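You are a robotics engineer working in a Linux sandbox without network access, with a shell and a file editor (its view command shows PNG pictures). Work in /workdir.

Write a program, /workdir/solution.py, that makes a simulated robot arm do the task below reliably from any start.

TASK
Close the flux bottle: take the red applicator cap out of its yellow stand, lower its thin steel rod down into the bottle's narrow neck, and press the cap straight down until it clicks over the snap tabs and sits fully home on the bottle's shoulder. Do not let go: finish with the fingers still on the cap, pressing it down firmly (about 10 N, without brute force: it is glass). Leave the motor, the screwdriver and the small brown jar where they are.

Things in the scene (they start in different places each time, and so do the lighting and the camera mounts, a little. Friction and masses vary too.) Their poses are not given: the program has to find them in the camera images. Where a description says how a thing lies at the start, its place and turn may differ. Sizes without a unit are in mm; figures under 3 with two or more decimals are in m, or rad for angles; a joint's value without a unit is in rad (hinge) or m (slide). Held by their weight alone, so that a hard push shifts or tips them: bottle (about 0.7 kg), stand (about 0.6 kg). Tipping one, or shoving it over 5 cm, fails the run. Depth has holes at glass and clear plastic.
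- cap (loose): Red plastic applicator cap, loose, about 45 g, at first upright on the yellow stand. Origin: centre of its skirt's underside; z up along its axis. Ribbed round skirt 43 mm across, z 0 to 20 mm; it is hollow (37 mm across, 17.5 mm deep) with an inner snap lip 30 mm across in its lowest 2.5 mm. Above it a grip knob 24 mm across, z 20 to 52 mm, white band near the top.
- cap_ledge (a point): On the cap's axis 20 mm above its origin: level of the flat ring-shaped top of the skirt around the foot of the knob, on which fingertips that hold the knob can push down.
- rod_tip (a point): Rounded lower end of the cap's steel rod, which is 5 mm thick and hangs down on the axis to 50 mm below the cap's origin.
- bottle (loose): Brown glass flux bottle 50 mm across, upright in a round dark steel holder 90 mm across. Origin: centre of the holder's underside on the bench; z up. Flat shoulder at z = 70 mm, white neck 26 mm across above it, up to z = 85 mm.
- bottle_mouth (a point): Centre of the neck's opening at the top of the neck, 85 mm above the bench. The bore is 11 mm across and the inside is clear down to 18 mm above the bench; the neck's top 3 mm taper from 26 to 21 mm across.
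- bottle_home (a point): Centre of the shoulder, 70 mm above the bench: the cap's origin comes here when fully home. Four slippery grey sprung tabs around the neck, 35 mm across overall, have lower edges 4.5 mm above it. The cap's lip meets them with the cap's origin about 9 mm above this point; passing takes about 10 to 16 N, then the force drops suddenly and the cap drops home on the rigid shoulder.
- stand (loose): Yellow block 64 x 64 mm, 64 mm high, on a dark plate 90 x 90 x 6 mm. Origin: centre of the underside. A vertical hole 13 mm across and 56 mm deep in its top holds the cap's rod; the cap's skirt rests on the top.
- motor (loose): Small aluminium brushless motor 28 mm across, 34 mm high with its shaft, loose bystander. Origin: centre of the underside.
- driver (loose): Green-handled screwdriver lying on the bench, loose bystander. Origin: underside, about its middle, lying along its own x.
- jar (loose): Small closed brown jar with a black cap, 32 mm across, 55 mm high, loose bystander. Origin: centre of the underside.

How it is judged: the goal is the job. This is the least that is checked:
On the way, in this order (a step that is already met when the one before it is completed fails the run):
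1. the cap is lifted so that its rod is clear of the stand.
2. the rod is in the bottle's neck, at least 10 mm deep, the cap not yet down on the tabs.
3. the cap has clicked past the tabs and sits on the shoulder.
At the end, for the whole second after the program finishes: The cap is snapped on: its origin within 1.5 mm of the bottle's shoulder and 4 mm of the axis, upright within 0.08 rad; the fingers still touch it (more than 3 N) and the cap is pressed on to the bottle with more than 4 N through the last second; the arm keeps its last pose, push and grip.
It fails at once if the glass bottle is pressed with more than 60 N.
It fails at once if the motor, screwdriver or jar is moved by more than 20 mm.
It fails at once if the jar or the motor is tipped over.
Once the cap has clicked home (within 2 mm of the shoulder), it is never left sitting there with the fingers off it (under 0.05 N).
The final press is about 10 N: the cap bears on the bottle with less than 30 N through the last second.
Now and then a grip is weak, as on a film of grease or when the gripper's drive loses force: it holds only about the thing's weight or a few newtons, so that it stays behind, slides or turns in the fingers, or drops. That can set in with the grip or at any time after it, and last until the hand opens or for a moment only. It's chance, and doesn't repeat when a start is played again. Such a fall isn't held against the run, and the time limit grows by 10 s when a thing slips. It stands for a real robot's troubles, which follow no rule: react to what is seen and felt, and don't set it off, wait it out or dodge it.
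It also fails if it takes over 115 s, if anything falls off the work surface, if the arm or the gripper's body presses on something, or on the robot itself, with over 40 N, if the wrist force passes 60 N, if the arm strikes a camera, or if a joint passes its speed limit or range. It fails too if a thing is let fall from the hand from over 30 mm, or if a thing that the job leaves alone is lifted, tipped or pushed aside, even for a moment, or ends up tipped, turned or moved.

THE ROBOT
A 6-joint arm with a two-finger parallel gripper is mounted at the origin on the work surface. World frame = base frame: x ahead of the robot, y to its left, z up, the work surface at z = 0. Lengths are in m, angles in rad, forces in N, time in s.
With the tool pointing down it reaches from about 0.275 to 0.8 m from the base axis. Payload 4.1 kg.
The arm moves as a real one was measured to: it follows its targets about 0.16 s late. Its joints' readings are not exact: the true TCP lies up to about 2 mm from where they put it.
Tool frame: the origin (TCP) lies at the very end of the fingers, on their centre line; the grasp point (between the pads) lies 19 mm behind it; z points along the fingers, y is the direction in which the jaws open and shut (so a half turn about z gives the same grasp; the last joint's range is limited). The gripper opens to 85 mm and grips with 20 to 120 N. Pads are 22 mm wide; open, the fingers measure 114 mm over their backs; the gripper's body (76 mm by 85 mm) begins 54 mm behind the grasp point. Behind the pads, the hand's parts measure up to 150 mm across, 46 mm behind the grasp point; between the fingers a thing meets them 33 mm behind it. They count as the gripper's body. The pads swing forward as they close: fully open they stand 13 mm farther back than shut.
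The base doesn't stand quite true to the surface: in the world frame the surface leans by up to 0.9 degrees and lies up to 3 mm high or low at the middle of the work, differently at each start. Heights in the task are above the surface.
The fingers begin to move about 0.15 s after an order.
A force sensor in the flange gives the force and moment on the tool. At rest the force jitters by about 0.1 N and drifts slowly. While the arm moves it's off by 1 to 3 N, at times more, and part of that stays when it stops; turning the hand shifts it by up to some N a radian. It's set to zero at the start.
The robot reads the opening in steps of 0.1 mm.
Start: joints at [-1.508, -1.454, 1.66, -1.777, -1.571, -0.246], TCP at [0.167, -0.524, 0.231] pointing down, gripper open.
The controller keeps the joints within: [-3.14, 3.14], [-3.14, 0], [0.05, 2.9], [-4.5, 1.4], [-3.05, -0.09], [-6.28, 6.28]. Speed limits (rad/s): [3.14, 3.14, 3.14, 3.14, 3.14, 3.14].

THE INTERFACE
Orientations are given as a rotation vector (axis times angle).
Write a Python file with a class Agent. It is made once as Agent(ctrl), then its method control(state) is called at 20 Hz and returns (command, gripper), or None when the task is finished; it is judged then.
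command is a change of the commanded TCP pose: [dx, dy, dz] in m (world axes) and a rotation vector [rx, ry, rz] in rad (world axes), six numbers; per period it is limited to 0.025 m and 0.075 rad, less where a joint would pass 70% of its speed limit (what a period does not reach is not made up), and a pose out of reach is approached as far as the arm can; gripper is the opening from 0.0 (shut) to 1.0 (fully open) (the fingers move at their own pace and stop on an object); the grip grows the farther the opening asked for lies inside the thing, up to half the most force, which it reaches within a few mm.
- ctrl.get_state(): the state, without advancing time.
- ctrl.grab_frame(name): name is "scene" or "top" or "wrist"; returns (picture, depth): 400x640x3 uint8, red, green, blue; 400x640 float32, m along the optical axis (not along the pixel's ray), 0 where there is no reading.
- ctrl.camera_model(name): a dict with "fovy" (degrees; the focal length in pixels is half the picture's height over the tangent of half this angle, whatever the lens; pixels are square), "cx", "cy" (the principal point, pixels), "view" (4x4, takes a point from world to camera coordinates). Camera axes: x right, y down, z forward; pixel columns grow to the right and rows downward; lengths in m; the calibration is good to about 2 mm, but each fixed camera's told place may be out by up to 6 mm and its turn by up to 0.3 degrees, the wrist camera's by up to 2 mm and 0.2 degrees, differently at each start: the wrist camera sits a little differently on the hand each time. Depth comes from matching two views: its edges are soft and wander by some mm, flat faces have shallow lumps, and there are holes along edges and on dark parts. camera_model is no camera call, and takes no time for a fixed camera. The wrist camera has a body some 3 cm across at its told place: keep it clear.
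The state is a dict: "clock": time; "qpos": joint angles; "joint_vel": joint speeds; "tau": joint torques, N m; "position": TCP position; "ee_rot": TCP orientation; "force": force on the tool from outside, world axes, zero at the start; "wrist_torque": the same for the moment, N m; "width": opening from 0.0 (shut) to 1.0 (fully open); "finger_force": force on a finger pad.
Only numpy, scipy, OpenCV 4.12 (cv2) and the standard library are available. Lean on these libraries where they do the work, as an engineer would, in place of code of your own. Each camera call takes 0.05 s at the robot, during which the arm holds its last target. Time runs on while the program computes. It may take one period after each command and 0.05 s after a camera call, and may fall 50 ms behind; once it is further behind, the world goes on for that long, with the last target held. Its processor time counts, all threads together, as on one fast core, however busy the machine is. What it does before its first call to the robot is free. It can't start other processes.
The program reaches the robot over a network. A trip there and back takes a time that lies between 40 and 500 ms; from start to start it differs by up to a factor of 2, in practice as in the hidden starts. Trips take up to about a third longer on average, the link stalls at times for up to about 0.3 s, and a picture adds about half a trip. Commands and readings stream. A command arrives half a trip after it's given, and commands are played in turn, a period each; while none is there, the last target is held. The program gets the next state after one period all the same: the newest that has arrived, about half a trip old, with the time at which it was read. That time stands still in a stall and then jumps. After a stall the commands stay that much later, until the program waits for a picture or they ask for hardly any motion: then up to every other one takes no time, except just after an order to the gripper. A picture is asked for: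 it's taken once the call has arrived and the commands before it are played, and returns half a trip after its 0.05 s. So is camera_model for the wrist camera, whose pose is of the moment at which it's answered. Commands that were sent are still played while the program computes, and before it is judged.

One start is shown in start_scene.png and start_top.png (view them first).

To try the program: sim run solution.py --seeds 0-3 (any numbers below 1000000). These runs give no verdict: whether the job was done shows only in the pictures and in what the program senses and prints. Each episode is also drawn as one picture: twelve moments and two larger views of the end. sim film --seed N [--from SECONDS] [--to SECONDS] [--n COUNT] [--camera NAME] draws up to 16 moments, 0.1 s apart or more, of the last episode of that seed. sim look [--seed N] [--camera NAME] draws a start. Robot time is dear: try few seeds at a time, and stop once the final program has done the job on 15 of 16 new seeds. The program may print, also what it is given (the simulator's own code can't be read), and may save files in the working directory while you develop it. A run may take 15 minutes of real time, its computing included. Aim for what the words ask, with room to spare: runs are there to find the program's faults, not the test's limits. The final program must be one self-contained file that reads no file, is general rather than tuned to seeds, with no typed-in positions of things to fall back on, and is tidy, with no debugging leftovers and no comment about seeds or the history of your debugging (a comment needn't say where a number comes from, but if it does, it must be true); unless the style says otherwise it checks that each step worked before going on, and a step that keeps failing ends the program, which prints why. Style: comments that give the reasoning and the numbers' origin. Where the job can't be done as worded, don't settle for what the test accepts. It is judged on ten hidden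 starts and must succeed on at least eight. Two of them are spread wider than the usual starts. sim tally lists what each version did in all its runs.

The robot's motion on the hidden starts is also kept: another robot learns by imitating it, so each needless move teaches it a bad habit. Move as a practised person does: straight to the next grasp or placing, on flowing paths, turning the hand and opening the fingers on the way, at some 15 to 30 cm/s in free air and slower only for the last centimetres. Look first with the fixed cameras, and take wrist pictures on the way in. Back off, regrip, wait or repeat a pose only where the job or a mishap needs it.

View /workdir/start_scene.png

View /workdir/start_top.png

```bash
cd /workdir; ls -la; sim --help; sim run --help; sim look --help; sim film --help; python3 -V; nproc
```

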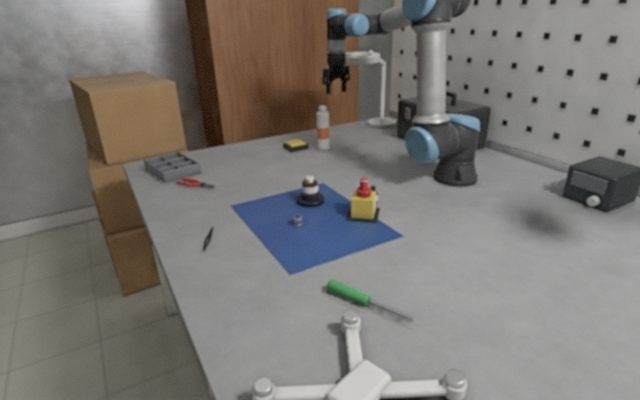

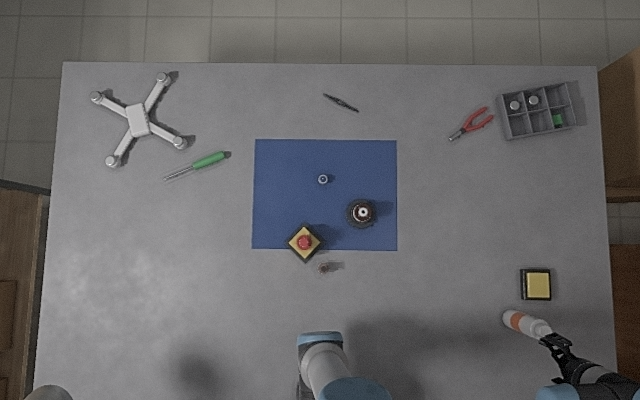

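```text
total 644
drwxr-xr-x  3 agent agent   4096 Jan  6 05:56 .
drwxr-xr-x 23 root  root    4096 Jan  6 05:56 ..
drwxr-xr-x  2 agent agent   4096 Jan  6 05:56 pics
-rw-r--r--  1 agent agent 303935 Jan  1  1970 start_scene.png
-rw-r--r--  1 agent agent 337789 Jan  1  1970 start_top.png
usage: sim [-h] {run,look,film,tally} ...

positional arguments:
  {run,look,film,tally}

options:
  -h, --help            show this help message and exit
usage: sim run [-h] [--seeds SEEDS] [--film] program

positional arguments:
  program

options:
  -h, --help     show this help message and exit
  --seeds SEEDS
  --film
usage: sim look [-h] [--seed SEED] [--camera CAMERA]

options:
  -h, --help       show this help message and exit
  --seed SEED
  --camera CAMERA
usage: sim film [-h] [--seed SEED] [--from START] [--to STOP] [--n N]
                [--camera CAMERA]

options:
  -h, --help       show this help message and exit
  --seed SEED
  --from START
  --to STOP
  --n N
  --camera CAMERA
Python 3.13.15
4
```

```bash
cd /workdir; sim look --seed 1 --camera wrist; sim look --seed 1 --camera top;  sim look --seed 2 --camera top; sim look --seed 3; sim tally; ls pics; python3 -c "import matplotlib; print('mpl')"; pip list 2>/dev/null
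```

```text
picture: /workdir/pics/look_1.png
picture: /workdir/pics/look_2.png
picture: /workdir/pics/look_3.png
picture: /workdir/pics/look_4.png
no runs yet
look_1.png
look_2.png
look_3.png
look_4.png
Traceback (most recent call last):
  File "<string>", line 1, in <module>
    import matplotlib; print('mpl')
    ^^^^^^^^^^^^^^^^^
ModuleNotFoundError: No module named 'matplotlib'
```

View /workdir/pics/look_1.png

View /workdir/pics/look_2.png

View /workdir/pics/look_3.png

View /workdir/pics/look_4.png

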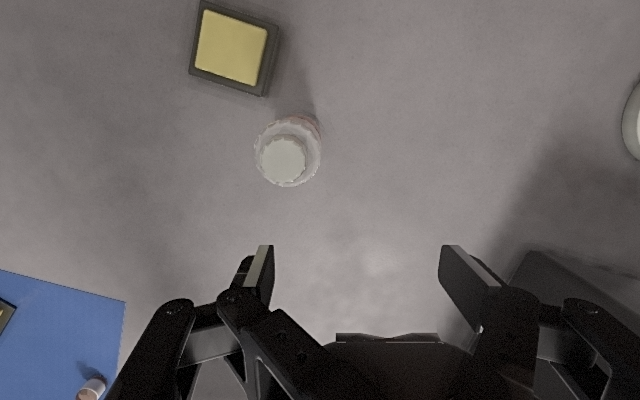

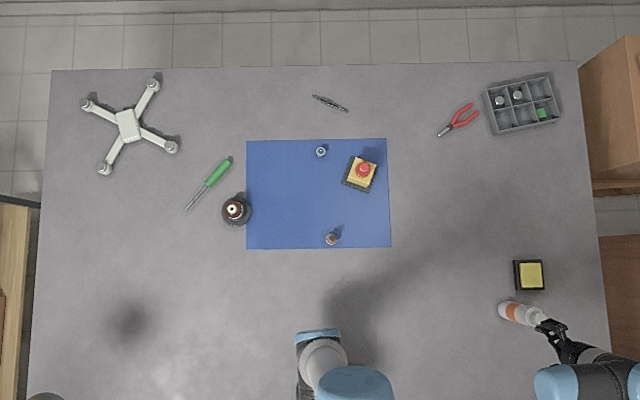

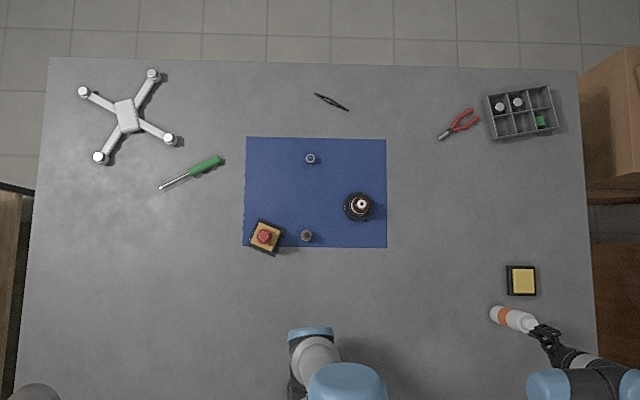

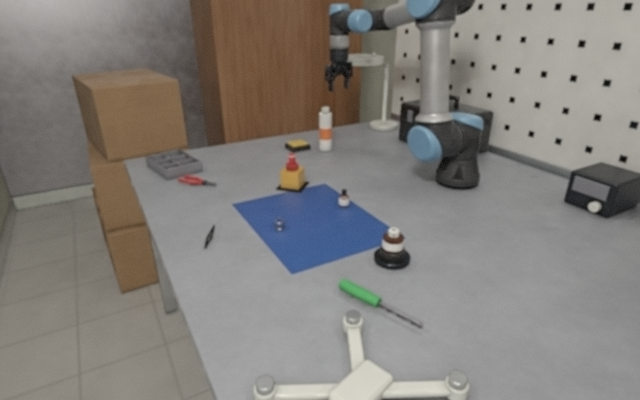

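```bash
cd /workdir; mkdir -p data dev; cat > dev/grab.py <<'E'
import numpy as np, pickle, time, os
class Agent:
    def __init__(s, ctrl):
        s.c=ctrl; s.n=0
    def control(s, st):
        d={'st':st}
        for n in ('top','scene','wrist'):
            t0=s.c.get_state()['clock']
            im,dp=s.c.grab_frame(n); t1=s.c.get_state()['clock']; m=s.c.camera_model(n); t2=s.c.get_state()['clock']
            d[n]=(im,dp,m); print(n,t0,t1,t2,m)
        print(st)
        k=len([f for f in os.listdir('/workdir/data') if f.startswith('s0_')])
        pickle.dump(d,open(f'/workdir/data/s0_{k}.pkl','wb'))
        return None
E
sim run dev/grab.py --seeds 0-0; ls data
```

```text
seed 0: ran (3.13 s)
  peaks (forces smoothed over 0.04 s; joint_speed as a share of its limit): {'wrist_N': 0.03, 'joint_speed': 0.0}
  printed:
    top 0.0 0.3417 0.3417 {'fovy': 52.53971971027758, 'cx': 310.795529777268, 'cy': 197.6971905999858, 'view': array([[-0.00732905, -0.99995263, -0.00640533,  0.0182895 ],
           [-0.99110919,  0.00811492, -0.13280335,  0.55901877],
           [ 0.13284904,  0.00537505, -0.99112171,  1.1478644 ],
           [ 0.        ,  0.        ,  0.        ,  1.        ]])}
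    scene 0.3417 0.875 0.875 {'fovy': 51.19757605658888, 'cx': 322.2547336234444, 'cy': 199.17277176913615, 'view': array([[-0.87611441,  0.48192464,  0.01312166,  0.45609529],
           [ 0.19907823,  0.38643459, -0.90057546, -0.05484276],
           [-0.43908017, -0.7863949 , -0.43450162,  1.48225761],
           [ 0.        ,  0.        ,  0.        ,  1.        ]])}
    wrist 0.875 1.3417 1.675 {'fovy': 70.88853129112817, 'cx': 314.3702141743195, 'cy': 193.31783075780328, 'view': array([[-9.52730375e-01, -3.03815654e-01, -9.38547241e-04,
             2.36840694e-02],
           [-2.90572766e-01,  9.10291373e-01,  2.94850951e-01,
             4.87613027e-01],
           [-8.87259830e-02,  2.81186173e-01, -9.55542796e-01,
             5.41082268e-01],
           [ 0.00000000e+00,  0.00000000e+00,  0.00000000e+00,
             1.00000000e+00]])}
    {'clock': 0.0, 'qpos': array([-1.508112, -1.4535  ,  1.66002 , -1.777296, -1.5708  , -0.24612 ]), 'joint_vel': array([ 9.47189374e-04, -8.72784655e-06, -1.05119136e-03, -5.78112243e-04,
           -5.16477835e-04, -2.15035371e-04]), 'tau': array([-1.29868629e-01, -2.75165073e+01, -2.27328862e+01, -2.53357371e+00,
            7.63462760e-03,  2.00978053e-03]), 'position': array([ 0.16714983, -0.52395957,  0.23129605]), 'ee_rot': array([-2.53663785e+00,  1.85337243e+00,  2.48509765e-05]), 'force': array([0., 0., 0.]), 'wrist_torque': array([-3.20908995e-05, -4.51529208e-04,  2.73134714e-04]), 'finger_force': 0.0, 'width': 1.0005386416861828}
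1 run
s0_0.pkl
```

```bash
cd /workdir; cat > dev/a.py <<'E'
import pickle,numpy as np,cv2
from scipy.spatial.transform import Rotation as R
np.set_printoptions(precision=4,suppress=True,linewidth=200)
d=pickle.load(open('data/s0_0.pkl','rb'))
st=d['st'];T=np.eye(4);T[:3,:3]=R.from_rotvec(st['ee_rot']).as_matrix();T[:3,3]=st['position']
print(T);print(np.linalg.inv(T)@np.linalg.inv(d['wrist'][2]['view']))
out=[]
for n in ('top','scene','wrist'):
    im,dp,m=d[n];f=200/np.tan(np.radians(m['fovy'])/2);C=np.linalg.inv(m['view']);print(n,C[:3,3],f,dp[dp>0].min())
    v,u=np.mgrid[:400,:640];P=np.stack([(u-m['cx'])/f*dp,(v-m['cy'])/f*dp,dp],-1)@C[:3,:3].T+C[:3,3]
    h=cv2.applyColorMap(np.clip((P[...,2]+.02)/.16*255,0,255).astype('u1'),cv2.COLORMAP_TURBO);h[dp==0]=0
    out.append(np.hstack([im[...,::-1],h]))
cv2.imwrite('pics/a.png',np.vstack(out))
cv2.imwrite('pics/b.png',cv2.resize(np.hstack([out[0][120:290,220:420],out[0][120:290,860:1060]]),None,fx=4,fy=4,interpolation=cv2.INTER_NEAREST))
E
python3 dev/a.py
```

View /workdir/pics/a.png

View /workdir/pics/b.png

```text
[[ 0.3039 -0.9527 -0.      0.1671]
 [-0.9527 -0.3039  0.     -0.524 ]
 [-0.     -0.     -1.      0.2313]
 [ 0.      0.      0.      1.    ]]
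[[-0.0001 -0.9555 -0.2948  0.0755]
 [ 1.      0.0002 -0.0009 -0.0233]
 [ 0.0009 -0.2948  0.9555 -0.142 ]
 [ 0.      0.      0.      1.    ]]
top [0.4017 0.0076 1.212 ] 405.20574720016697 0.548239
scene [1.0613 0.967  0.5887] 417.4548623223778 0.6269159
wrist [ 0.2123 -0.5888  0.3733] 280.9673757956315 0.05529647
```

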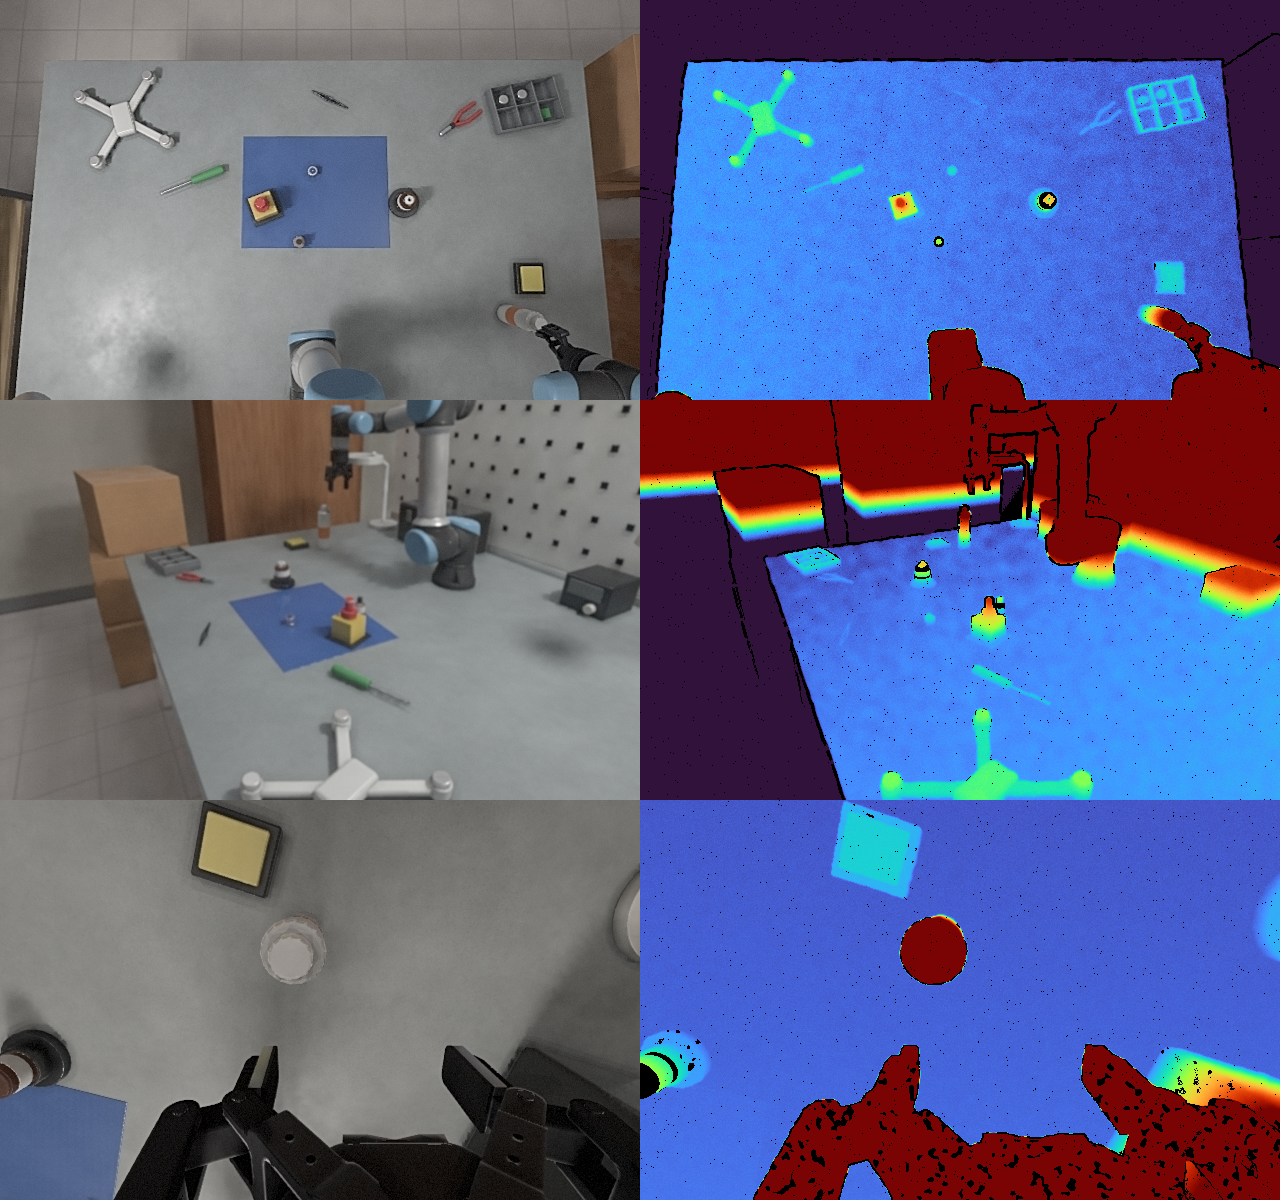

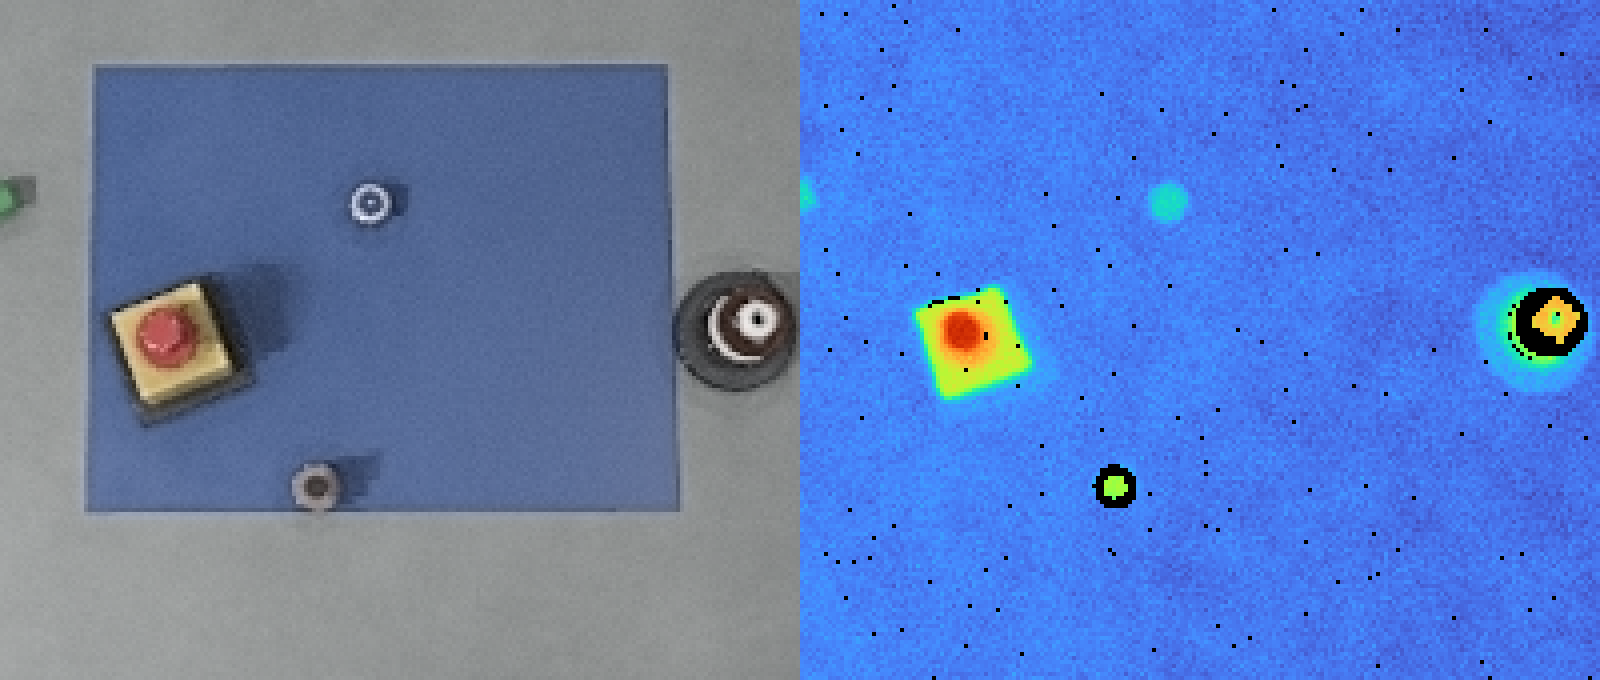

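```bash
cd /workdir; cat > dev/ex1.py <<'E'
import numpy as np, pickle, os, cv2
from scipy.spatial.transform import Rotation as R
def cloud(dp,m):
    f=200/np.tan(np.radians(m['fovy'])/2);C=np.linalg.inv(m['view'])
    v,u=np.mgrid[:400,:640];return np.stack([(u-m['cx'])/f*dp,(v-m['cy'])/f*dp,dp],-1)@C[:3,:3].T+C[:3,3]
class Agent:
    def __init__(s, ctrl):
        s.c=ctrl; s.g=s.run(); s.log=[]; s.pics=[]; s.grip=1.
    def control(s, st):
        s.st=st
        r=next(s.g,None)
        if r is None:
            k=len([f for f in os.listdir('/workdir/data') if f.startswith('e1_')])
            pickle.dump((s.log,s.pics),open(f'/workdir/data/e1_{k}.pkl','wb'))
        else: s.log.append((st,s.p.copy(),s.grip))
        return r
    def pic(s,n):
        im,dp=s.c.grab_frame(n); st=s.c.get_state(); m=s.c.camera_model(n); s.pics.append((n,im,dp,m,st,s.c.get_state())); return im,dp,m
    def hold(s,n):
        for i in range(n): yield np.zeros(6),s.grip
    def move(s,p,r,T):
        p0,r0=s.p.copy(),s.r; w=(r*r0.inv()).as_rotvec(); n=int(T*20); a=0
        for i in range(1,n+1):
            t=i/n; b=t**3*(10-15*t+6*t*t); s.p=p0+b*(p-p0)
            yield np.r_[(b-a)*(p-p0),(b-a)*w],s.grip; a=b
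        s.r=r
    def run(s):
        s.p=s.st['position'].copy(); s.r=R.from_rotvec(s.st['ee_rot'])
        im,dp,m=s.pic('top'); P=cloud(dp,m); im=im.astype(float)
        ws=(dp>0)&(P[...,0]>.25)&(P[...,0]<.8)&(abs(P[...,1])<.35)
        red=ws&(im[...,0]>1.6*im[...,1])&(P[...,2]>.105)&(P[...,2]<.14); cap=np.median(P[red],0)
        wh=ws&(im.min(-1)>130)&(P[...,2]>.072)&(P[...,2]<.1)&(np.linalg.norm(P[...,:2]-cap[:2],axis=-1)>.06); b=np.median(P[wh],0)
        print(cap,b,red.sum(),wh.sum())
        r=R.from_matrix([[1,0,0],[0,-1,0],[0,0,-1]])
        yield from s.move(np.r_[cap[:2],.235],r,3.5)
        yield from s.move(np.r_[cap[:2],.165],r,1)
        s.grip=.6
        yield from s.hold(8)
        im,dp,m=s.pic('wrist'); P=cloud(dp,m); im=im.astype(float)
        red=(dp>0)&(im[...,0]>1.6*im[...,1])&(np.linalg.norm(P[...,:2]-cap[:2],axis=-1)<.04)
        zt=np.percentile(P[red][:,2],90); top=P[red&(P[...,2]>zt-.002)]; c=top.mean(0); print('cap',c)
        yield from s.move(c-[0,0,.029],r,1.2)
        yield from s.hold(6)
        s.pic('wrist')
        s.grip=.2
        yield from s.hold(20)
        s.pic('wrist')
        yield from s.move(s.p+[0,0,.09],r,1.2)
        yield from s.move(np.r_[b[:2],s.p[2]+.002]-[.02,.006,0],r,2)
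        yield from s.hold(10)
        s.pic('wrist')
        yield from s.move(np.r_[b[:2],s.p[2]-.01],r,.6)
        yield from s.hold(10)
        s.pic('wrist'); s.pic('scene')
E
sim run dev/ex1.py --seeds 0-0; ls data pics
```

```text
seed 0: ran (18.76 s, 0.05 s of it while the program computed)
  peaks (forces smoothed over 0.04 s; joint_speed as a share of its limit): {'wrist_N': 4.54, 'joint_speed': 0.33}
  printed:
    [0.53700723 0.15140318 0.11885844] [ 0.54639993 -0.26171883  0.0840744 ] 69 59
    cap [0.53284861 0.15019584 0.1245601 ]
seed 0 drawn, picture: /workdir/pics/film_2_0.png
1 run
data:
e1_0.pkl
s0_0.pkl

pics:
a.png
b.png
film_2_0.png
look_1.png
look_2.png
look_3.png
look_4.png
```

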